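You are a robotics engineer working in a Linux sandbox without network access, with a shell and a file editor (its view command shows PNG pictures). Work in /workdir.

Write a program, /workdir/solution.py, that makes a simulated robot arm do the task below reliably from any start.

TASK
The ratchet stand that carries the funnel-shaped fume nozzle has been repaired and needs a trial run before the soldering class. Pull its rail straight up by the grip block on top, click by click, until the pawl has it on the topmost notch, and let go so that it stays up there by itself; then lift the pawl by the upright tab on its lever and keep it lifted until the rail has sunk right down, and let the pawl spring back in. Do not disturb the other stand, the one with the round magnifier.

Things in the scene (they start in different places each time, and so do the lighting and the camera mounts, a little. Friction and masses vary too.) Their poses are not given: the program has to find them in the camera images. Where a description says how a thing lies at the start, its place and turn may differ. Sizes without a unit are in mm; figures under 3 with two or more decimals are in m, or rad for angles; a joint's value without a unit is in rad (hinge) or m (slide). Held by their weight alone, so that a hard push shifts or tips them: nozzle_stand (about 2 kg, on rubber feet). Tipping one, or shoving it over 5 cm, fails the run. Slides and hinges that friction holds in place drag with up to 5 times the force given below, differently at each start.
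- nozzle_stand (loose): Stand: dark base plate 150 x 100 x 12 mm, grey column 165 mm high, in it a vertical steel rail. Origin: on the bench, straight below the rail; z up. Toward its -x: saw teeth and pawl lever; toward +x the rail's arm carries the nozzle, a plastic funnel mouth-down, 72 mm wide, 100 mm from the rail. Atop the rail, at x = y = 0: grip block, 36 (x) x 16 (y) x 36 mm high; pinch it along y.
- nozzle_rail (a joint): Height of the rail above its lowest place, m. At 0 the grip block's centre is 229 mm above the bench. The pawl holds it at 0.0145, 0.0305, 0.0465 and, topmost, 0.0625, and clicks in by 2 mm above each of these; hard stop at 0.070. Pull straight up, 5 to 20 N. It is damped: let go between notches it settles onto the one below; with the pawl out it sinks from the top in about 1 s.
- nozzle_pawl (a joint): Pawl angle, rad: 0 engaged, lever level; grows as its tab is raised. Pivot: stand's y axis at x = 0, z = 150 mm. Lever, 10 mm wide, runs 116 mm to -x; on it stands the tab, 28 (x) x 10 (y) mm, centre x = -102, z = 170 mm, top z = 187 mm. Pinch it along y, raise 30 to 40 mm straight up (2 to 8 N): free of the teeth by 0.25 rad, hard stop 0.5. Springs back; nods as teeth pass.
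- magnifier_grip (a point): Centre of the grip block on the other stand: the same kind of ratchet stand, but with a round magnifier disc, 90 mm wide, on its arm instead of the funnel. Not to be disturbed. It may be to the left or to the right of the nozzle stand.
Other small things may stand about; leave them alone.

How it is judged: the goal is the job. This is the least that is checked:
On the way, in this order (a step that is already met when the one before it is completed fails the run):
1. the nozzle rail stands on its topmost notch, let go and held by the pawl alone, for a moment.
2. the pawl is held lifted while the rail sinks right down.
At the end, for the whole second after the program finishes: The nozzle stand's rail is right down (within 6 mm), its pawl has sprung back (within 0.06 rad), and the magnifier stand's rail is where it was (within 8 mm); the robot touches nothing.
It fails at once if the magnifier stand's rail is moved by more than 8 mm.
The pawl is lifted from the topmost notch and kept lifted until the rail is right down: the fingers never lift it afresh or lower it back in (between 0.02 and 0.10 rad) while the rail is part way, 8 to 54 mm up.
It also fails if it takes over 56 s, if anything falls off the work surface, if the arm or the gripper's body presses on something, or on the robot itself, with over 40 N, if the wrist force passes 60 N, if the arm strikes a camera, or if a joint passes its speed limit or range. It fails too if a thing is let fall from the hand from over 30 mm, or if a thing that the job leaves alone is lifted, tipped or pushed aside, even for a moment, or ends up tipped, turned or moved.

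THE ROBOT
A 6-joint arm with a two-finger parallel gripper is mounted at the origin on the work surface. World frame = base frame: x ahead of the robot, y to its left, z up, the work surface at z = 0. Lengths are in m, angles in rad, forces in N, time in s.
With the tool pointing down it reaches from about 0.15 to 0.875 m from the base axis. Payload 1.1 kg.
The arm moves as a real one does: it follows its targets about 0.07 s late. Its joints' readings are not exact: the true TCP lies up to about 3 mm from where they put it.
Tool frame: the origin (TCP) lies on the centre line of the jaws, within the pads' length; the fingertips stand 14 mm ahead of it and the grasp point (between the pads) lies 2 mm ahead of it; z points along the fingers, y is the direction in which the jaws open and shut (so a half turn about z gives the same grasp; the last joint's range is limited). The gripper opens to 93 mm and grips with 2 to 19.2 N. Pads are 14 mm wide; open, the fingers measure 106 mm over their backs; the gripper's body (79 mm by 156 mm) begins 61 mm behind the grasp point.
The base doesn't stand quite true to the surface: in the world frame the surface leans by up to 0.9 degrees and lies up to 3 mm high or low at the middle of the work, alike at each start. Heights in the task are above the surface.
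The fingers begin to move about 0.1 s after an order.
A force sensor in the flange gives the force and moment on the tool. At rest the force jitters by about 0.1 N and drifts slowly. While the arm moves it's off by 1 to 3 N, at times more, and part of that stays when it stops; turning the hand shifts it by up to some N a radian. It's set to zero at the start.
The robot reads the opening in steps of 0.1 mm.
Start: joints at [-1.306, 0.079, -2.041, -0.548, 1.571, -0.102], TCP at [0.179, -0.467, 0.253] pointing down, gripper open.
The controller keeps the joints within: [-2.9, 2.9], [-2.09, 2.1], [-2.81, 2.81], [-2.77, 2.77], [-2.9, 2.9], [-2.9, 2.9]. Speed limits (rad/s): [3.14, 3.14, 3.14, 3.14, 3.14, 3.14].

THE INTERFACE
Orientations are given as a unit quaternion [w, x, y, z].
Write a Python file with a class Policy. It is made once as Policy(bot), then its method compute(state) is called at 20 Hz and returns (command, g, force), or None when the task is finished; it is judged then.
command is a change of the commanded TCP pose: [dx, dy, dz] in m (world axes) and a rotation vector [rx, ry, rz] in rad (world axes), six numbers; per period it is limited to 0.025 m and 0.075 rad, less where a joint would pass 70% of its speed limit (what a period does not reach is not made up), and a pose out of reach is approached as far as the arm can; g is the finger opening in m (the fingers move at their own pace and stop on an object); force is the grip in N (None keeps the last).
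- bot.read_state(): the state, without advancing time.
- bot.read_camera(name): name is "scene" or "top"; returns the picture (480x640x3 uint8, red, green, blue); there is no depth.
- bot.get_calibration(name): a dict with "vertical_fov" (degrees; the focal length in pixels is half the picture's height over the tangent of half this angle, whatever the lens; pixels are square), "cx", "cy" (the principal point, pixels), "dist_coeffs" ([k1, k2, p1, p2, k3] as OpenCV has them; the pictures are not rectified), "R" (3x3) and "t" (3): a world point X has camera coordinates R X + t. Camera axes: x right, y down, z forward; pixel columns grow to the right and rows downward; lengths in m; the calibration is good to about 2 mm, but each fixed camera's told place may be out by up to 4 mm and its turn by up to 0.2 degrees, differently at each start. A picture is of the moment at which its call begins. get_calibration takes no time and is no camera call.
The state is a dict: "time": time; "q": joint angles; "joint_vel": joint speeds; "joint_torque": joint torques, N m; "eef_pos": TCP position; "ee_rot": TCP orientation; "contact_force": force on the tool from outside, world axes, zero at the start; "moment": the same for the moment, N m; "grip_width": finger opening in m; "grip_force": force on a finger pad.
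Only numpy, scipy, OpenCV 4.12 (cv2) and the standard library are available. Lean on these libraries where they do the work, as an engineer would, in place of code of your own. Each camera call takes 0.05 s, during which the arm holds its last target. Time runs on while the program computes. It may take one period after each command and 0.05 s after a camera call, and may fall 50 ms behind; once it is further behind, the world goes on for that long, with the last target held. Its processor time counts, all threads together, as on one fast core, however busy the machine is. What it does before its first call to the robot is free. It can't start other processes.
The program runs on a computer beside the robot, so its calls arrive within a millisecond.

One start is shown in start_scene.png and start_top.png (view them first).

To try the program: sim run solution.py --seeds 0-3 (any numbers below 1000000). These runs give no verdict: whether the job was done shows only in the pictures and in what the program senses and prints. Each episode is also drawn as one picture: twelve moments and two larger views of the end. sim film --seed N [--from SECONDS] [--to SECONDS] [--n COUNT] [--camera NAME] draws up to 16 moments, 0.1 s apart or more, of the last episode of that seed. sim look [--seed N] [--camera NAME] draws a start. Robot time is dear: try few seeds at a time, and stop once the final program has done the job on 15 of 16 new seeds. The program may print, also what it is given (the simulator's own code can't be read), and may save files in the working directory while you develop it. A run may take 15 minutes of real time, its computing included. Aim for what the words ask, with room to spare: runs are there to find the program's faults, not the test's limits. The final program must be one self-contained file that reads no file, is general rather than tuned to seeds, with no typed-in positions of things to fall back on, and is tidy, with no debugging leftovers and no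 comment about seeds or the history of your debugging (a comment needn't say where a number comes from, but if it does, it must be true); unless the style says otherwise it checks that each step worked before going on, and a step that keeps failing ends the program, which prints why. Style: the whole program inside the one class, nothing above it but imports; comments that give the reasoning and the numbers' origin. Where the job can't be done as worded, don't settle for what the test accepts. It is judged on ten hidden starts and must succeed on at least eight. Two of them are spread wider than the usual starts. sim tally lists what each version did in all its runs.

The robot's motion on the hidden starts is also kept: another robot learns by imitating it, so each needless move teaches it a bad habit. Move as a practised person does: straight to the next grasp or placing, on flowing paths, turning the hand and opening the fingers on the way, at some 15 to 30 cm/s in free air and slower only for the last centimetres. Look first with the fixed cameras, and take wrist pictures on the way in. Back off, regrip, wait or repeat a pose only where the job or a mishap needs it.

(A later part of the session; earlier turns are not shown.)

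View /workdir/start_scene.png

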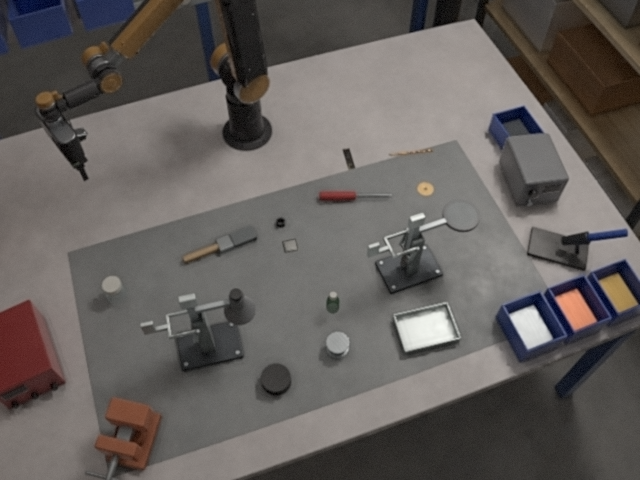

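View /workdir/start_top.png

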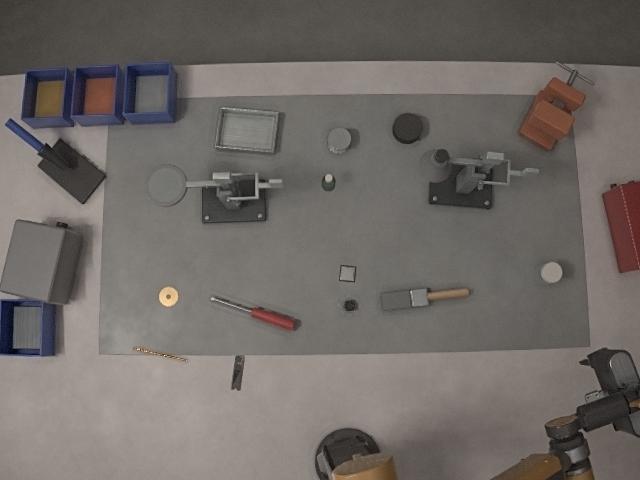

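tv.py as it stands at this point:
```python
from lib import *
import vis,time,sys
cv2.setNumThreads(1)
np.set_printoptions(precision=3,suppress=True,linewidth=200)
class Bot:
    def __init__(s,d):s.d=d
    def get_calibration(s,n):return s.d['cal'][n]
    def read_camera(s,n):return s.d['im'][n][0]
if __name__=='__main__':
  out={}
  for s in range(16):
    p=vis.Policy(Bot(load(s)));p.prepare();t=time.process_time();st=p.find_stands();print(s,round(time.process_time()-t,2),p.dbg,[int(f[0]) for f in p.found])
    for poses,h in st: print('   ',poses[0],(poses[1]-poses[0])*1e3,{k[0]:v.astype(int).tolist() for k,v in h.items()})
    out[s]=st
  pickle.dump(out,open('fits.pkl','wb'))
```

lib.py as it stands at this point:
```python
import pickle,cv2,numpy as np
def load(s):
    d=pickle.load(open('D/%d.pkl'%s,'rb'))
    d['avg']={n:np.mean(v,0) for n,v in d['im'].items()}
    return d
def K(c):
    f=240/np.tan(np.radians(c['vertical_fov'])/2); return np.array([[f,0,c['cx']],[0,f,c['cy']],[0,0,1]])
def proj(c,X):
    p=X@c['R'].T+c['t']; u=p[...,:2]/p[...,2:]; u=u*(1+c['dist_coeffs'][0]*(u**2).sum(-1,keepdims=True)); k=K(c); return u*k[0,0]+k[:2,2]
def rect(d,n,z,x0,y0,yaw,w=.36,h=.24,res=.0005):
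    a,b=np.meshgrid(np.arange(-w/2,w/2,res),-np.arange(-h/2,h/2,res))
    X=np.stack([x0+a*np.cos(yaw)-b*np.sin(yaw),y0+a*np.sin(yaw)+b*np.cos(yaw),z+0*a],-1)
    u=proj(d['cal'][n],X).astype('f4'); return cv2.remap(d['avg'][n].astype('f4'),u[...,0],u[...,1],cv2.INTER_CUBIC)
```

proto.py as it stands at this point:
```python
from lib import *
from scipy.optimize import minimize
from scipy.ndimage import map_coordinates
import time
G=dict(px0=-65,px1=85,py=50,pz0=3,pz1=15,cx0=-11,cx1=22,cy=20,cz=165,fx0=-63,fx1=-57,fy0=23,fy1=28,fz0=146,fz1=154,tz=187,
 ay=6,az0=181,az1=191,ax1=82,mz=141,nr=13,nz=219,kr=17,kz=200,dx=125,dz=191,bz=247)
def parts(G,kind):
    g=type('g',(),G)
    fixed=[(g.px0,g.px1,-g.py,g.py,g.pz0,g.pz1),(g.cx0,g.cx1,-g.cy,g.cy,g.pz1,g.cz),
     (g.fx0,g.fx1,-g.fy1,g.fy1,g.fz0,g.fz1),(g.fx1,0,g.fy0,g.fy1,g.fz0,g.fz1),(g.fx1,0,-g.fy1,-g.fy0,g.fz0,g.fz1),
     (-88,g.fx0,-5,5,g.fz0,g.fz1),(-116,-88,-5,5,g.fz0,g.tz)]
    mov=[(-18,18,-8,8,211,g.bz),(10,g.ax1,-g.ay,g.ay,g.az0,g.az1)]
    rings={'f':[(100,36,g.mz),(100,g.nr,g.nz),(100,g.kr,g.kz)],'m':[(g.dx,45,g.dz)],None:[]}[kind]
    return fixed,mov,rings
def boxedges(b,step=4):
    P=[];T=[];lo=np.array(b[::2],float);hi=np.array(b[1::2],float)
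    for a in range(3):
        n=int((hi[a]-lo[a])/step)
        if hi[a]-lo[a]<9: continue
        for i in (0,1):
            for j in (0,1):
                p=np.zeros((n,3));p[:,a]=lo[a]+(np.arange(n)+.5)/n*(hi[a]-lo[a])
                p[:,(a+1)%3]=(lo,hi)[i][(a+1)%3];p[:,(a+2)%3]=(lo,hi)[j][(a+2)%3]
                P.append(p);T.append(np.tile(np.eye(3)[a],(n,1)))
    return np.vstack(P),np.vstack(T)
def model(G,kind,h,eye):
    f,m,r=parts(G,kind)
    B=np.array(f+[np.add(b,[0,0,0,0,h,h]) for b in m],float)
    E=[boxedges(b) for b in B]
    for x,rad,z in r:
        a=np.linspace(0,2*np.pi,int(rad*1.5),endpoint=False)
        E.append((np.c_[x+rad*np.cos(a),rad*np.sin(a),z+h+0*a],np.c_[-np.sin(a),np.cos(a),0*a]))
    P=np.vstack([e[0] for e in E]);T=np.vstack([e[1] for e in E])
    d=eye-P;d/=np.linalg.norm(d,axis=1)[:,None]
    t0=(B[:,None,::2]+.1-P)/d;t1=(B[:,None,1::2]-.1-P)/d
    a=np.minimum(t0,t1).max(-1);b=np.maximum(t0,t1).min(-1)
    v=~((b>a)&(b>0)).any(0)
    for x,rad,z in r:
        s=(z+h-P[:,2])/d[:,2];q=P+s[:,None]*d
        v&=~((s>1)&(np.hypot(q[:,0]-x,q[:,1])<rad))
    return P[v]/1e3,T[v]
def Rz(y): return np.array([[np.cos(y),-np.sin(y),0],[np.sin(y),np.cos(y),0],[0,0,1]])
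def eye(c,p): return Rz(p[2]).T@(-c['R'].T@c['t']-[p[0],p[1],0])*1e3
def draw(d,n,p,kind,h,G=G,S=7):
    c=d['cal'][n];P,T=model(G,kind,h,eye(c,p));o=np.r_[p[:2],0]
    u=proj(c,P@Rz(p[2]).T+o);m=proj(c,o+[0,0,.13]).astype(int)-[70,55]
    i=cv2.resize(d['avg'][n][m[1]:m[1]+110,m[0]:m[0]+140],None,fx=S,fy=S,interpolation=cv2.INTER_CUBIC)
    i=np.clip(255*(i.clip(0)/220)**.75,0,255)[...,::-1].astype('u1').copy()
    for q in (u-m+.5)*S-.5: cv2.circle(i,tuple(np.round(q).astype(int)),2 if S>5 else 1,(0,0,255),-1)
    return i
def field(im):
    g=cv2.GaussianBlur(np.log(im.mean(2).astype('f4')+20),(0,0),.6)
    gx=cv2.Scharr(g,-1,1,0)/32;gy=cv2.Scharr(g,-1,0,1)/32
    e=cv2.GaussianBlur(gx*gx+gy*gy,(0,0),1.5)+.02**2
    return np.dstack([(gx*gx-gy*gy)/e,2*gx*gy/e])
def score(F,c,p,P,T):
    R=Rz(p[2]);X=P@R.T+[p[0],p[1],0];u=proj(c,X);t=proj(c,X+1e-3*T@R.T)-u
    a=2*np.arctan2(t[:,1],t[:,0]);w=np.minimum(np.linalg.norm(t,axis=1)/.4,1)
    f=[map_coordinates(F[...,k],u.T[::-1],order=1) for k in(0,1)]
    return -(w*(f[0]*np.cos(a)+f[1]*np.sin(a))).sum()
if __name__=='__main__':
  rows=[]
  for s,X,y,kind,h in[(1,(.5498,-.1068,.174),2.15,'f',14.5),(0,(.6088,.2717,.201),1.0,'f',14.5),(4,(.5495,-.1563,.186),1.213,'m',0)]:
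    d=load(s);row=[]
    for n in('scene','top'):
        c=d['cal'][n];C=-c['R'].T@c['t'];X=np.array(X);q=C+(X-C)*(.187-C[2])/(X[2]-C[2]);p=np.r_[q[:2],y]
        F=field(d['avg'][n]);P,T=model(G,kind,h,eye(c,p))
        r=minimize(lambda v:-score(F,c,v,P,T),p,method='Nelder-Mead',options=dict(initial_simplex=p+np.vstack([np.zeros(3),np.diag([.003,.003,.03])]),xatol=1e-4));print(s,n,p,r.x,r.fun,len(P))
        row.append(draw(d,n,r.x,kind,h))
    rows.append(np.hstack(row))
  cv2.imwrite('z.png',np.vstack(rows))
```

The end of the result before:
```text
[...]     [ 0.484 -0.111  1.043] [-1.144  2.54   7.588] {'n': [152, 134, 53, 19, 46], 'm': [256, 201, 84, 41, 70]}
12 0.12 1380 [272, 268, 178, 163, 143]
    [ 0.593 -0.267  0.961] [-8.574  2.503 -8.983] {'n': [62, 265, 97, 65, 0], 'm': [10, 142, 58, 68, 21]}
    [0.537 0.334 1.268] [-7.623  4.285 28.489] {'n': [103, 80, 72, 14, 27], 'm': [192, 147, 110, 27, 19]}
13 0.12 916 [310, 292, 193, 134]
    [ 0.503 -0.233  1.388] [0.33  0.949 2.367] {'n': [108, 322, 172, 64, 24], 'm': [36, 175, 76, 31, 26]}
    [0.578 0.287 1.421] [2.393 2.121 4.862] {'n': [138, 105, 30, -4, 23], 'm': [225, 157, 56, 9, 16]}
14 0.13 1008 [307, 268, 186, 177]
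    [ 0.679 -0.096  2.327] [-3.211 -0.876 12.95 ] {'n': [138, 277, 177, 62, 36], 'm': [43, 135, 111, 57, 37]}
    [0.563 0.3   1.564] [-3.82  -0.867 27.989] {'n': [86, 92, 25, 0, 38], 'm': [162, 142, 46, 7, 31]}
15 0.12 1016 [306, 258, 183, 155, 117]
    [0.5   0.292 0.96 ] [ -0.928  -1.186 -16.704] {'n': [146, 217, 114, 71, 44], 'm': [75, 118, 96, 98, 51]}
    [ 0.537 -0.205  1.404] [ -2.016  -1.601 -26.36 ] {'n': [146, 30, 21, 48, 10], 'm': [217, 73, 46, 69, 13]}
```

```bash
cd /workdir; cat > tune.py <<'E'
from tv import *
from scipy.optimize import minimize
from scipy.spatial.transform import Rotation as Ro
from proto import G,parts
G=dict(G)
fits=pickle.load(open('fits.pkl','rb'))
items=[]
for s,st in fits.items():
    p=vis.Policy(Bot(load(s)));p.prepare()
    for n in p.CAMERAS:p.photograph(n)
    for poses,h in st:
        k=max(h,key=lambda k:h[k].max())
        for i,c in enumerate(p.cams.values()): items.append([s,c,poses[i],k,p.NOTCHES[h[k].argmax()],dict(c)])
def setG(G):
    f,m,r=parts(G,'f');p.FIXED_BOXES=np.array(f)/1e3;p.RAIL_BOXES=np.array(m)/1e3
    p.RINGS={'nozzle':np.array(r)[:,[0,2,1]]/1e3,'magnifier':np.array(parts(G,'m')[2])[:,[0,2,1]]/1e3};p.prepare()
def lean(l):
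    for it in items:
        c=it[5];L=Ro.from_rotvec([*l,0]).as_matrix();o=np.array([.55,.05,0])
        it[1]['R']=c['R']@L;it[1]['t']=c['t']+c['R']@(o-L@o);it[1]['eye']=-it[1]['R'].T@it[1]['t']
def pol():
    T=0
    for it in items:
        it[2],sc=p.polish(it[1],it[2],p.outline(it[1],it[2],it[3],it[4]));T+=sc
    return T/len(items)
def tot():
    a=[];n=0
    for it in items:
        o=p.outline(it[1],it[2],it[3],it[4]);a.append(p.agreement(it[1],it[2],o)[0]);n+=len(o[0])
    return np.mean(a)
setG(G);print(pol())
for rnd in range(2):
  for k in ['px0','px1','pz0','pz1','cx0','cx1','cy','cz','fx0','fx1','fy0','fy1','fz0','fz1','ay','az0','az1','mz','nr','nz','kr','kz','dx','dz','bz','tz']:
    r=[]
    for dl in range(-3,4):
        setG({**G,k:G[k]+dl});r.append(tot())
    print(k,G[k],np.round(np.array(r)-r[3],1))
  setG(G)
  break
for lx in(-.016,-.008,0,.008,.016):
    row=[]
    for ly in(-.016,-.008,0,.008,.016):
        lean((lx,ly));pol();t=pol();d=np.array([items[i+1][2]-items[i][2] for i in range(0,len(items),2)]);row.append('%.1f (%.1f)'%(t,d[:,2].std()*1e3))
    print(lx,row)
E
OMP_NUM_THREADS=1 python3 tune.py
```

```text
463.808696269989
px0 -65 [ -7.3  -2.2  -0.8   0.   -3.2  -8.9 -16.8]
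px1 85 [-13.2  -7.2  -2.9   0.   -0.5  -1.7  -6.4]
pz0 3 [-3.7 -2.1 -0.9  0.  -0.  -1.2 -3.1]
pz1 15 [ 5.1  3.5  1.9  0.  -1.9 -4.  -7. ]
cx0 -11 [-1.6 -2.2 -1.3  0.   1.9  2.6  4.6]
cx1 22 [-13.9 -10.4  -4.4   0.    1.9   0.3  -3. ]
cy 20 [-10.4  -5.9  -2.4   0.   -1.5  -4.7  -9.8]
cz 165 [-0.7 -0.1  0.   0.  -0.2 -0.2 -0.6]
fx0 -63 [-13.2  -6.7  -4.5   0.   -3.   -8.2 -11.8]
fx1 -57 [ -8.3  -8.5  -2.9   0.   -1.7  -6.4 -11.7]
fy0 23 [-25.7 -17.   -7.    0.   -0.9  -7.6 -12.3]
fy1 28 [ -8.2  -9.5  -6.5   0.   -1.8  -8.2 -21.4]
fz0 146 [-7.3 -4.9 -2.6  0.   2.5  3.8  5.9]
fz1 154 [-9.8 -5.7 -2.   0.   0.5 -0.3 -3. ]
ay 6 [-23.9 -11.8  -2.7   0.   -8.5 -22.4 -36.3]
az0 181 [-2.1 -1.  -0.4  0.   0.1  0.3  0.9]
az1 191 [-5.9 -2.9 -0.4  0.  -0.7 -3.  -5.8]
mz 141 [-0.2  0.3  0.3  0.  -0.8 -1.8 -3.1]
nr 13 [-3.5 -1.4 -0.3  0.  -1.5 -3.1 -5. ]
nz 219 [-0.1  0.1  0.1  0.  -0.4 -1.  -1.7]
kr 17 [-0.4 -0.2  0.1  0.  -0.1 -0.1 -0.7]
kz 200 [-0.8 -0.6 -0.3  0.   0.3  0.7  1. ]
dx 125 [-4.1 -1.6 -0.1  0.  -1.5 -3.8 -6.3]
dz 191 [-1.8 -1.1 -0.2  0.  -0.  -1.1 -2.2]
bz 247 [-0.4  0.5  0.5  0.  -1.6 -3.5 -5.5]
tz 187 [-1.2 -0.3  0.5  0.  -1.2 -2.8 -4.2]
-0.016 ['414.5 (10.1)', '425.6 (9.5)', '433.4 (12.2)', '438.1 (10.6)', '432.9 (10.4)']
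-0.008 ['423.1 (12.7)', '440.3 (9.0)', '451.6 (11.6)', '457.7 (9.3)', '448.9 (10.2)']
0 ['426.9 (13.9)', '446.6 (12.5)', '462.7 (11.4)', '469.2 (9.4)', '458.5 (9.5)']
0.008 ['429.1 (13.1)', '447.0 (12.5)', '464.3 (11.7)', '470.0 (10.8)', '459.2 (10.2)']
0.016 ['418.3 (13.5)', '440.3 (7.9)', '456.4 (6.7)', '459.8 (7.8)', '449.2 (9.2)']
```

```bash
cd /workdir; python3 -c "
from lib import *
def f(s,n,x,y):
    i=load(s)['avg'][n][y-65:y+65,x-65:x+65]; i=cv2.resize(i,None,fx=6,fy=6,interpolation=cv2.INTER_CUBIC); return np.clip(255*(i.clip(0)/220)**.6,0,255)[...,::-1].astype('u1')
cv2.imwrite('z.png',np.hstack([f(4,'scene',70,140),f(6,'top',575,400)]))"
sed -i 's/pz0=3,pz1=15,cx0=-11,cx1=22/pz0=1,pz1=12,cx0=-8,cx1=23/; s/fz0=146/fz0=149/' proto.py; OMP_NUM_THREADS=1 python3 tune.py
```

View /workdir/z.png

```text
480.85428762435913
px0 -65 [ -8.5  -2.6  -0.7   0.   -3.5  -9.4 -17.4]
px1 85 [-14.8  -9.2  -4.2   0.    1.1   0.6  -4. ]
pz0 1 [-5.6 -3.7 -1.7  0.   0.7  0.7  0.1]
pz1 12 [ 3.9  2.7  1.2  0.  -2.  -4.9 -7.2]
cx0 -8 [-4.8 -3.1 -0.8  0.   1.   0.5 -1.5]
cx1 23 [-11.9  -7.1  -2.4   0.   -0.1  -4.8 -10.3]
cy 20 [-10.9  -5.7  -2.    0.   -2.9  -7.7 -13. ]
cz 165 [-0.9 -0.7  0.   0.  -0.3 -0.8 -0.9]
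fx0 -63 [-13.7  -6.7  -4.4   0.   -4.  -10.3 -14.2]
fx1 -57 [-11.4 -11.5  -4.2   0.   -1.6  -6.9 -12.7]
fy0 23 [-26.1 -17.2  -6.7   0.   -0.1  -6.4 -12.4]
fy1 28 [-12.7 -13.9  -9.    0.   -0.8  -7.6 -21.7]
fz0 149 [-7.3 -3.9 -2.   0.   1.8  3.4  4.1]
fz1 154 [-8.2 -4.7 -1.9  0.   0.3 -1.1 -5.1]
ay 6 [-22.8 -10.3  -1.8   0.   -9.2 -22.7 -35.6]
az0 181 [-2.5 -1.4 -0.7  0.   0.4  0.9  1.6]
az1 191 [-5.2 -2.6 -0.5  0.  -0.8 -2.8 -5.4]
mz 141 [ 0.   0.5  0.4  0.  -0.8 -2.  -3.3]
nr 13 [-3.2 -1.1 -0.1  0.  -1.6 -3.5 -5.3]
nz 219 [ 0.   0.2  0.2  0.  -0.4 -1.  -1.8]
kr 17 [-0.3 -0.1  0.2  0.  -0.2 -0.4 -0.9]
kz 200 [-0.8 -0.6 -0.3  0.   0.3  0.7  1.1]
dx 125 [-4.7 -2.2 -0.4  0.  -1.4 -3.8 -6.6]
dz 191 [-1.6 -0.8 -0.1  0.  -0.2 -1.4 -2.8]
bz 247 [-0.1  0.4  0.4  0.  -1.5 -3.4 -5.5]
tz 187 [-0.9  0.3  0.5  0.  -1.1 -2.3 -4. ]
-0.016 ['426.3 (9.5)', '436.5 (9.5)', '444.2 (11.7)', '449.9 (11.3)', '444.4 (12.1)']
-0.008 ['439.0 (11.7)', '454.0 (7.8)', '465.9 (8.8)', '472.5 (8.2)', '462.7 (10.8)']
0 ['446.1 (9.6)', '462.8 (9.5)', '480.8 (10.2)', '486.8 (8.8)', '474.5 (9.4)']
0.008 ['443.4 (10.0)', '463.0 (10.7)', '481.5 (10.1)', '487.9 (9.8)', '476.6 (9.7)']
0.016 ['431.0 (13.9)', '454.6 (9.0)', '472.2 (10.1)', '476.9 (9.6)', '466.1 (9.6)']
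```

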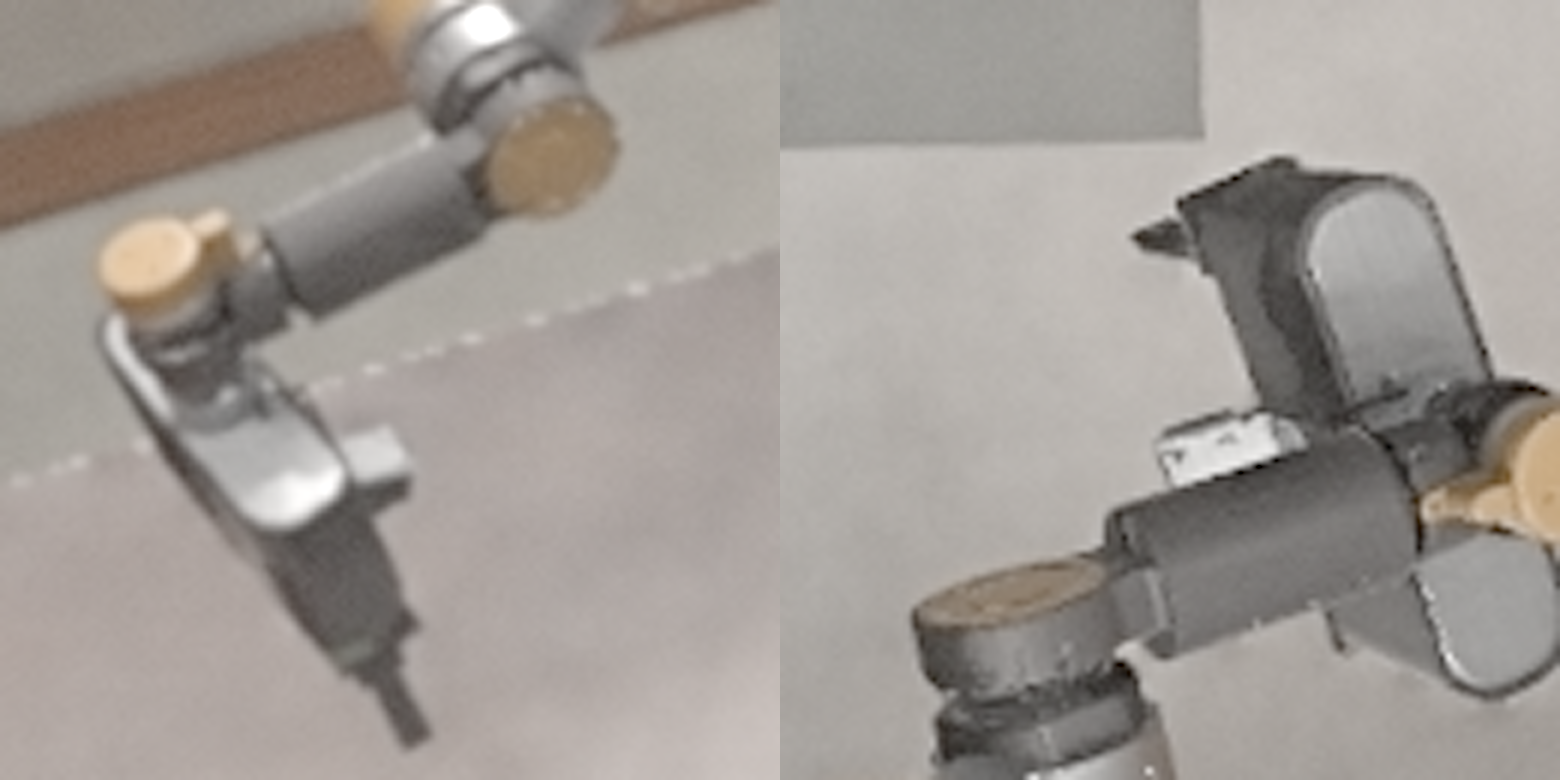

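```bash
cd /workdir; python3 -c "
from lib import *
from scipy.optimize import least_squares as ls
from scipy.spatial.transform import Rotation as R
c1=load(4)['cal']['scene'];c2=load(6)['cal']['top'];st=load(4)['st'];M=R.from_quat(st['ee_rot'],scalar_first=True).as_matrix()
for a,b in[((405,470),(380,432)),((410,492),(385,470)),((415,742),(355,237))]:
  a=np.array([5,75])+np.array(a)/6-.5;b=np.array([510,335])+np.array(b)/6-.5
  r=ls(lambda X:np.r_[proj(c1,X)-a,proj(c2,X)-b],[.2,-.4,.3]);print(M.T@(r.x-st['eef_pos']),r.fun)
"
```

```text
[-0.05254775 -0.01359016 -0.08477355] [1.1028873  0.22544462 0.83290284 0.23746945]
[-0.0498014   0.00212601 -0.06266285] [-1.05525402 -0.21588894 -0.80016196 -0.22987456]
[-0.002781   -0.04796277  0.01102432] [1.02172464 0.18555935 0.81643555 0.22455671]
```

```bash
cd /workdir; cat > solution.py <<'E'
import itertools

import cv2
import numpy as np
from scipy.interpolate import BSpline
from scipy.optimize import minimize
from scipy.spatial.transform import Rotation


class Policy:
    """Trial run of the nozzle's ratchet stand: rail up to the top notch, then down again by the pawl.

    Both stands are found by fitting a wire model to the edges in the two fixed cameras' pictures.
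    The job is one generator, job(), which yields one command per control period.
    A "pose" is a stand's (x, y, yaw) on the bench. Units are m, rad, N and s.
    """

    class Failure(Exception):
        """A step did not work; the message says why."""

    # The stand in its own frame. Plate, column height, tab, grip block and the widths of funnel and
    # disc are from the task; the other sizes were measured in the two cameras' pictures.
    # Boxes are (x0, x1, y0, y1, z0, z1).
    FIXED_BOXES = np.array([
        (-65, 85, -50, 50, 0, 12),       # base plate
        (-63, -57, -28, 28, 149, 154),   # the lever's fork: cross bar
        (-57, 0, 23, 28, 149, 154),      # ... and its two prongs
        (-57, 0, -28, -23, 149, 154),
        (-88, -63, -5, 5, 149, 154),     # lever
        (-116, -88, -5, 5, 149, 187),    # tab
        (-8, 23, -20, 20, 12, 165),      # column
    ]) / 1000
    RAIL_BOXES = np.array([
        (-18, 18, -8, 8, 211, 247),      # grip block
        (10, 82, -6, 6, 182, 191),       # arm
    ]) / 1000
    # Level circles (x, z, radius) on the arm: the funnel's mouth, collar and neck; the disc's rim.
    RINGS = {"nozzle": np.array([(100, 140, 36), (100, 200, 17), (100, 218, 13)]) / 1000,
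             "magnifier": np.array([(125, 191, 45)]) / 1000}
    SCREWS = np.array([x + 1j * y for x in (-52, 72) for y in (-38, 38)]) / 1000  # bright, on the plate
    SCREW_Z = 0.014

    # From the task.
    PERIOD = 0.05
    NOTCHES = np.array([0, 0.0145, 0.0305, 0.0465, 0.0625])
    BLOCK_Z, BLOCK_THICKNESS, TAB_THICKNESS = 0.229, 0.016, 0.010
    PIVOT = np.array([0, 0, 0.150])

    PULL_TO = 0.0675      # midway between the last click (0.0645) and the hard stop (0.070)
    PAWL_LIFT = 0.35      # well past free (0.25), well short of the stop (0.5); raises the tab 34 mm
    TAB_GRASP = np.array([-0.102, 0, 0.175])  # fingertips 26 mm down the tab, above the fork
    PLAY = 0.014          # gap at each finger; the cameras and the arm together may be 10 mm out
    GRIP = 19.0           # nearly all the gripper has: the rail may drag with 20 N
    TRAVEL_SPEED = 0.28

    def __init__(self, bot):
        self.bot = bot
        self.fixed_edges = self.box_edges(self.FIXED_BOXES)
        self.rail_edges = self.box_edges(self.RAIL_BOXES)
        self.cams = {name: self.camera_model(bot.get_calibration(name)) for name in ("scene", "top")}
        self.state = bot.read_state()
        # The commanded pose is not reported, so it is kept here as the sum of the commands.
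        self.position = np.array(self.state["eef_pos"])
        self.rotation = Rotation.from_quat(self.state["ee_rot"], scalar_first=True)
        self.opening, self.grip = self.state["grip_width"], self.GRIP
        self.steps = self.job()

    def compute(self, state):
        self.state = state
        try:
            return next(self.steps, None)
        except self.Failure as why:
            print(f"Stopped: {why}")
            return None

    # ---------------------------------------------------------------- the job

    def job(self):
        rail, clear_height = self.survey()
        yield from self.reach_block(rail, clear_height)
        yield from self.pinch(self.BLOCK_THICKNESS)
        yield from self.pull_rail(rail)
        yield from self.release(self.BLOCK_THICKNESS)
        yield from self.reach_tab()
        print("rail", self.see_rail())
        yield from self.pinch(self.TAB_THICKNESS)
        yield from self.swing_pawl(self.PAWL_LIFT)
        for _ in range(20):
            print("rail", self.state["time"], self.see_rail())
            yield self.command()
        yield from self.swing_pawl(-self.PAWL_LIFT + 0.1)
        yield from self.release(self.TAB_THICKNESS)
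        yield from self.glide([self.position + self.stand.apply([-0.03, 0, 0.07])])

    def place(self, point):
        """World position of a point given in the nozzle stand's frame."""
        return self.origin + self.stand.apply(point)

    def reach_block(self, rail, clear_height):
        grasp = self.place([0, 0, self.BLOCK_Z + rail + 0.002])
        # Of the two equal grasps take the nearer, unless it brings the last joint near its limit
        # (2.9). With the tool down that joint moves by the base's swing less the hand's turn.
        swing = np.arctan2(grasp[1], grasp[0]) - np.arctan2(self.position[1], self.position[0])
        hands = [self.stand * Rotation.from_euler(axis, np.pi) for axis in "xy"]
        turns = [(hand * self.rotation.inv()).as_rotvec()[2] for hand in hands]
        costs = [abs(turn) + 10 * (abs(self.state["q"][5] + swing - turn) > 2.6) for turn in turns]
        self.upright = hands[np.argmin(costs)]
        start, over = (np.r_[p[:2], clear_height] for p in (self.position, grasp))
        way = (over - start) / np.linalg.norm(over - start)
        self.opening = self.BLOCK_THICKNESS + 2 * self.PLAY
        yield from self.glide([start + 0.08 * way, over - 0.12 * way, over, grasp + [0, 0, 0.01], grasp],
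                              self.upright)

    def pinch(self, thickness):
        across = self.stand.apply([0, 1, 0])
        yield self.command()
        yield self.command()
        self.tare = np.array(self.state["contact_force"])
        self.grip = 2.0
        for i in range(30):
            self.opening = max(self.opening - 0.0025, 0)
            push = (self.state["contact_force"] - self.tare) @ across
            gap = max(self.state["grip_width"] - thickness, 0) / 2
            step = np.sign(push) * min(0.2 * gap + 0.00005, 0.0015) * (abs(push) > 0.8)
            yield self.command(self.position + step * across)
        self.grip = self.GRIP
        for i in range(8):
            yield self.command()

    def pull_rail(self, rail):
        yield from self.glide([self.position + [0, 0, self.PULL_TO - rail]], speed=0.04)
        for i in range(6):
            yield self.command()
        yield from self.glide([self.position - [0, 0, 0.0055]], speed=0.02)
        for i in range(6):
            yield self.command()

    def release(self, thickness):
        self.opening = thickness + 2 * self.PLAY
        while self.state["grip_width"] < thickness + 0.01:
            yield self.command()

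    def reach_tab(self):
        lean = Rotation.from_rotvec(self.stand.apply([0, -self.PAWL_LIFT, 0]))
        self.origin[:2] = self.position[:2]
        grasp = self.place(self.TAB_GRASP)
        corner = grasp + lean.apply([0, 0, self.position[2] - grasp[2]])
        self.opening = self.TAB_THICKNESS + 2 * self.PLAY
        yield from self.glide([corner, grasp], lean * self.upright)

    def swing_pawl(self, angle):
        pivot, axis = self.place(self.PIVOT), self.stand.apply([0, 1, 0])
        arm, hand = self.position - pivot, self.rotation
        for share in self.pace(abs(angle) * np.linalg.norm(arm), 0.06):
            turn = Rotation.from_rotvec(share * angle * axis)
            yield self.command(pivot + turn.apply(arm), turn * hand)

    # ---------------------------------------------------------------- motion

    def command(self, position=None, rotation=None):
        """The command that takes the target to a new pose; what is not given is held."""
        position = self.position if position is None else position
        rotation = self.rotation if rotation is None else rotation
        change = np.r_[position - self.position, (rotation * self.rotation.inv()).as_rotvec()]
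        self.position, self.rotation = position, rotation
        return change, self.opening, self.grip

    def pace(self, length, speed):
        """Share of a way done after each period: a brisk start, cruise, then a gentler slowing."""
        s = length * (1 - np.cos(np.linspace(0, np.pi, 200))) / 2
        middle = (s[1:] + s[:-1]) / 2
        v = np.minimum(speed, np.sqrt(2 * np.minimum(0.6 * middle, 0.25 * (length - middle))))
        t = np.r_[0, np.cumsum(np.diff(s) / v)]
        count = int(np.ceil(t[-1] / self.PERIOD))
        return np.interp(np.linspace(0, t[-1], count + 1)[1:], t, s) / length

    def glide(self, corners, rotation=None, speed=TRAVEL_SPEED):
        """Move to the last corner, rounding the others, and turn the hand on the way."""
        corners = np.vstack([self.position, corners])
        degree = min(2, len(corners) - 1)
        knots = np.r_[[0] * degree, np.linspace(0, 1, len(corners) - degree + 1), [1] * degree]
        path = BSpline(knots, corners, degree)(np.linspace(0, 1, 300))
        s = np.r_[0, np.cumsum(np.linalg.norm(np.diff(path, axis=0), axis=1))]
        hand = self.rotation
        turn = np.zeros(3) if rotation is None else (rotation * hand.inv()).as_rotvec()
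        for share in self.pace(s[-1], speed):
            position = np.array([np.interp(share * s[-1], s, axis) for axis in path.T])
            turned = np.sin(np.pi / 2 * min(share / 0.9, 1))
            yield self.command(position, Rotation.from_rotvec(turned * turn) * hand)

    # ---------------------------------------------------------------- finding the stands

    def survey(self):
        for name in self.cams:
            self.photograph(name)
        stands = self.find_stands()
        scores = np.array([[[sum(self.head_score(cam, pose, kind, rail) for cam, pose in zip(self.cams.values(), poses))
                             for rail in self.NOTCHES] for kind in self.RINGS] for poses in stands])
        best = scores.max(axis=2)
        nozzle = np.argmax(best[:, 0] - best[:, 1])
        rail = self.NOTCHES[scores[nozzle, 0].argmax()]
        other_rail = self.NOTCHES[scores[1 - nozzle, 1].argmax()]
        for cam, pose in zip(self.cams.values(), stands[nozzle]):
            cam["pose"] = self.polish(cam, pose, self.outline(cam, pose, "nozzle", rail))
        poses = np.array([cam["pose"] for cam in self.cams.values()])
        self.origin = np.r_[np.average(poses[:, :2], axis=0, weights=[1, 1.5]), 0]
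        self.stand = Rotation.from_euler("z", poses[:, 2]).mean()
        print(poses, rail, other_rail)
        return rail, self.RAIL_BOXES[0, 5] + max(rail, other_rail) + 0.075

    def see_rail(self):
        self.photograph("scene")
        cam = self.cams["scene"]
        heights = np.arange(-0.004, 0.072, 0.002)
        points, tangents = self.outline(cam, cam["pose"], "nozzle", 0.03, fixed=False)
        scores = np.array([self.agreement(cam, cam["pose"], (points + [0, 0, h - 0.03], tangents))[0] for h in heights])
        return round(heights[np.argmax(scores)], 3), int(scores.max())

    def head_score(self, cam, pose, kind, rail):
        return self.agreement(cam, pose, self.outline(cam, pose, kind, rail, fixed=False))[0]

    def find_stands(self):
        cams = list(self.cams.values())
        shifts = np.array(list(itertools.product(*[np.arange(-0.021, 0.022, 0.003)] * 2, [0])))
        found = []
        for pose in self.distinct([pose for cam in cams for pose in self.propose(cam)]):
            scores = [self.agreement(cam, pose + shifts, [part[::2] for part in self.outline(cam, pose)])
                      for cam in cams]
            found.append((sum(s.max() for s in scores), [pose + shifts[s.argmax()] for s in scores]))
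        found = [poses for _, poses in sorted(found, key=lambda f: -f[0])]
        apart = [poses for poses in found if np.hypot(*(poses[0] - found[0][0])[:2]) > 0.1]
        if not apart:
            raise self.Failure("the two stands were not both found")
        return [[self.polish(cam, pose, self.outline(cam, pose)) for cam, pose in zip(cams, poses)]
                for poses in (found[0], apart[0])]

    def propose(self, cam):
        """The likeliest few poses among those that put two of the plate's screws on bright spots."""
        smooth = cv2.GaussianBlur(cam["grey"], (0, 0), 1.0)
        xx, yy, xy = (cv2.Sobel(smooth, -1, *order) for order in ((2, 0), (0, 2), (1, 1)))
        peak = -(xx + yy) / 2 - np.hypot((xx - yy) / 2, xy)  # the lesser curvature: spots, not lines
        v, u = np.nonzero((peak == cv2.dilate(peak, np.ones((5, 5)))) & (peak > 0.03))
        pixels = np.c_[u, v][np.argsort(-peak[v, u])].astype(float)
        rays = cv2.undistortPoints(pixels[:, None], cam["K"], cam["dist"])[:, 0]
        rays = np.c_[rays, np.ones(len(rays))] @ cam["R"]
        spots = (cam["eye"] + rays * (self.SCREW_Z - cam["eye"][2]) / rays[:, 2:]) @ [1, 1j, 0]
        spots = spots[(abs(spots) < 1.0) & (spots.real > 0)][:150]  # ahead of the robot, about in reach
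        first, second = (spots[i] for i in np.triu_indices(len(spots), 1))
        poses = []
        for a, b in itertools.permutations(self.SCREWS, 2):
            match = abs(abs(second - first) - abs(b - a)) < 0.005
            yaw = np.angle((second - first)[match] / (b - a))
            origin = (first + second)[match] / 2 - np.exp(1j * yaw) * (a + b) / 2
            poses.append(np.c_[origin.real, origin.imag, yaw])
        poses = np.vstack(poses)
        # The top edges of plate and lever face the camera in any pose, so one outline serves for all.
        points, tangents = self.fixed_edges
        tops = np.flatnonzero(np.isin(points[:, 2], self.FIXED_BOXES[:-1, 5]))[::3]
        scores = self.agreement(cam, poses, (points[tops], tangents[tops]))
        return self.distinct(poses[np.argsort(-scores)[:100]])[:6]

    @staticmethod
    def distinct(poses):
        """Drop poses within 20 mm and 0.2 rad of an earlier one."""
        kept = []
        for pose in poses:
            if all(np.hypot(*(pose - k)[:2]) > 0.02 or np.cos(pose[2] - k[2]) < np.cos(0.2) for k in kept):
                kept.append(pose)
        return kept

    def polish(self, cam, pose, outline):
        """The nearby pose at which the outline best fits this camera's picture."""
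        simplex = pose + np.vstack([np.zeros(3), np.diag([0.002, 0.002, 0.02])])
        return minimize(lambda p: -self.agreement(cam, p, outline)[0], pose, method="Nelder-Mead",
                        options=dict(initial_simplex=simplex, xatol=5e-4, fatol=0.5)).x

    # ---------------------------------------------------------------- pictures and the wire model

    @staticmethod
    def camera_model(calibration):
        focal = 240 / np.tan(np.radians(calibration["vertical_fov"]) / 2)
        R, t = np.array(calibration["R"]), np.array(calibration["t"])
        K = np.array([[focal, 0, calibration["cx"]], [0, focal, calibration["cy"]], [0, 0, 1]])
        return dict(R=R, t=t, K=K, eye=-R.T @ t, dist=np.array(calibration["dist_coeffs"]))

    def photograph(self, name):
        """Take a picture and keep its edge directions.

        Glare and shade make any part lighter or darker than the mat, so the gradient's angle is doubled
        (its sign is dropped) and its size is divided by the local contrast, down to a noise floor of 2 %.
        """
        cam = self.cams[name]
        grey = cv2.cvtColor(self.bot.read_camera(name).astype(np.float32), cv2.COLOR_RGB2GRAY)
        cam["grey"] = cv2.GaussianBlur(np.log(grey + 20), (0, 0), 0.6)
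        gx, gy = (cv2.Scharr(cam["grey"], -1, *axis, scale=1 / 32) for axis in ((1, 0), (0, 1)))
        energy = cv2.GaussianBlur(gx * gx + gy * gy, (0, 0), 1.5) + 0.02 ** 2
        cam["edges"] = cv2.merge([(gx * gx - gy * gy) / energy, 2 * gx * gy / energy])

    @staticmethod
    def project(cam, poses, points):
        """Pixel columns and rows (poses x points) of the stand's points; the lenses distort radially.

        Written out because cv2.projectPoints also computes Jacobians, too slow for whole grids of poses.
        """
        x, y, yaw = np.atleast_2d(poses).T[..., None]
        px, py, pz = points.T
        wx, wy = x + np.cos(yaw) * px - np.sin(yaw) * py, y + np.sin(yaw) * px + np.cos(yaw) * py
        u, v, depth = (r[0] * wx + r[1] * wy + (r[2] * pz + t) for r, t in zip(cam["R"], cam["t"]))
        k1, k2, _, _, k3 = cam["dist"]
        r2 = (u * u + v * v) / depth ** 2
        scale = cam["K"][0, 0] * (1 + r2 * (k1 + r2 * (k2 + r2 * k3))) / depth
        return np.float32(u * scale + cam["K"][0, 2]), np.float32(v * scale + cam["K"][1, 2])

    def agreement(self, cam, poses, outline):
        """For each pose, how much of the outline lies along edges; clutter averages out to zero."""
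        points, tangents = outline
        u, v = self.project(cam, poses, points)
        u2, v2 = self.project(cam, poses, points + 0.002 * tangents)
        du, dv = u2 - u, v2 - v
        seen = cv2.remap(cam["edges"], u, v, cv2.INTER_LINEAR)
        along = seen[..., 0] * (dv * dv - du * du) - seen[..., 1] * 2 * du * dv
        return (along / np.sqrt(du * du + dv * dv + 1e-6)).sum(axis=1)

    @staticmethod
    def box_edges(boxes):
        """Points every 4 mm (about 2 pixels) along the boxes' longer edges, and the edges' directions."""
        points, tangents = [], []
        for spans in boxes.reshape(-1, 3, 2):
            for axis, (low, high) in enumerate(spans):
                count = int((high - low) / 0.004)
                if count >= 2:
                    steps = list(spans)
                    steps[axis] = low + (np.arange(count) + 0.5) / count * (high - low)
                    points += itertools.product(*steps)
                    tangents += [np.eye(3)[axis]] * (4 * count)
        return np.array(points), np.array(tangents)

    def outline(self, cam, pose, kind=None, rail=0.0, fixed=True):
        """The edge points and directions that this camera sees; with a kind, the rail's parts too."""
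        parts, boxes, rings = [self.fixed_edges] if fixed else [], self.FIXED_BOXES, []
        if kind:
            parts.append((self.rail_edges[0] + [0, 0, rail], self.rail_edges[1]))
            boxes = np.vstack([boxes, self.RAIL_BOXES + [0, 0, 0, 0, rail, rail]])
            rings = self.RINGS[kind] + [0, rail, 0]
        for x, z, radius in rings:
            a = np.arange(0, 2 * np.pi, 0.004 / radius)
            parts.append((np.c_[x + radius * np.cos(a), radius * np.sin(a), np.full_like(a, z)],
                          np.c_[-np.sin(a), np.cos(a), np.zeros_like(a)]))
        points, tangents = (np.vstack(part) for part in zip(*parts))
        # A point is hidden if its ray to the camera passes through a (slightly shrunk) box or a circle.
        rays = Rotation.from_euler("z", -pose[2]).apply(cam["eye"] - [*pose[:2], 0]) - points
        low, high = (boxes[:, None, ::2] + 1e-4 - points) / rays, (boxes[:, None, 1::2] - 1e-4 - points) / rays
        enter, leave = np.minimum(low, high).max(axis=2), np.maximum(low, high).min(axis=2)
        hidden = (leave > np.maximum(enter, 0)).any(axis=0)
        for x, z, radius in rings:
            hit = points + rays * (z - points[:, 2:]) / rays[:, 2:]
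            hidden |= (points[:, 2] < z - 1e-3) & (np.hypot(hit[:, 0] - x, hit[:, 1]) < radius)
        return points[~hidden], tangents[~hidden]
E
cat > wrap.txt <<'E'


import pickle, os
Base = Policy
class Policy(Base):
    def __init__(s, bot):
        class B:
            def __getattr__(_, k): return getattr(bot, k)
            def read_camera(_, n):
                i = bot.read_camera(n); s.pics.append((n, s.state['time'], i)); return i
        s.pics=[]; s.log=[]
        s.cal={n:bot.get_calibration(n) for n in('scene','top')}
        Base.__init__(s, B())
    def compute(s, st):
        r = Base.compute(s, st)
        g=s.steps; names=[]
        while g is not None and getattr(g,'gi_frame',None): names.append(g.gi_code.co_name); g=g.gi_yieldfrom
        s.log.append((st, s.position.copy(), s.opening, s.grip, '/'.join(names[1:]), s.rotation.as_quat()))
        if r is None:
            for n in s.cal: s.bot.read_camera(n)
            k=int(abs(s.cal['top']['t'][0])*1e8); print('log',k)
            pickle.dump(dict(log=s.log,pics=s.pics,cal=s.cal,stand=s.stand.as_matrix(),origin=s.origin),open('logs/%d.pkl'%k,'wb'))
        return r
E
cat > show.py <<'E'
import pickle,sys,numpy as np
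np.set_printoptions(precision=1,suppress=True,linewidth=200,floatmode='fixed',sign=' ')
d=pickle.load(open('logs/%s.pkl'%sys.argv[1],'rb'));M=d['stand'];o=d['origin']
t0,t1,k=(float(a) for a in sys.argv[2:5])
for st,p,op,g,n,_ in d['log'][::int(k)]:
    if t0<=st['time']<=t1: print('%.2f %-12s'%(st['time'],n[:12]),(p-o)@M*1e3,(st['eef_pos']-o)@M*1e3,'F',st['contact_force']@M,'w %.1f/%.1f g %.1f/%.0f'%(st['grip_width']*1e3,op*1e3,st['grip_force'],g))
print(np.round([l[0]['q'] for l in d['log'][::40]],2).tolist())
E
mkdir -p logs; cat solution.py wrap.txt > dev.py; sim run dev.py --seeds 0
```

```text
seed 0: ran (18.54 s, 0.09 s of it while the program computed)
  peaks (forces smoothed over 0.04 s; joint_speed as a share of its limit): {'wrist_N': 11.61, 'joint_speed': 0.35}
  printed:
    [[0.5994736  0.27727517 0.99821467]
     [0.61163219 0.27495845 0.99928644]] 0.0145 0.0
    rail (np.float64(0.062), 172)
    rail 13.3417 (np.float64(0.022), 165)
    rail 13.4417 (np.float64(0.012), 161)
    rail 13.5417 (np.float64(0.002), 164)
    rail 13.6417 (np.float64(0.0), 165)
    rail 13.7417 (np.float64(0.0), 164)
    rail 13.8417 (np.float64(0.0), 167)
    rail 13.9417 (np.float64(0.0), 168)
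    rail 14.0417 (np.float64(0.0), 169)
    rail 14.1417 (np.float64(0.0), 169)
    rail 14.2417 (np.float64(0.0), 168)
    rail 14.3417 (np.float64(0.0), 169)
    rail 14.4417 (np.float64(0.0), 169)
    rail 14.5417 (np.float64(0.0), 169)
    rail 14.6417 (np.float64(0.0), 169)
    rail 14.7417 (np.float64(0.0), 169)
    rail 14.8417 (np.float64(0.0), 169)
    rail 14.9417 (np.float64(0.0), 169)
    rail 15.0417 (np.float64(0.0), 169)
    rail 15.1417 (np.float64(0.0), 169)
    rail 15.2417 (np.float64(0.0), 169)
    log 5725890
seed 0 drawn, picture: /workdir/pics/film_17_0.png
1 run
```

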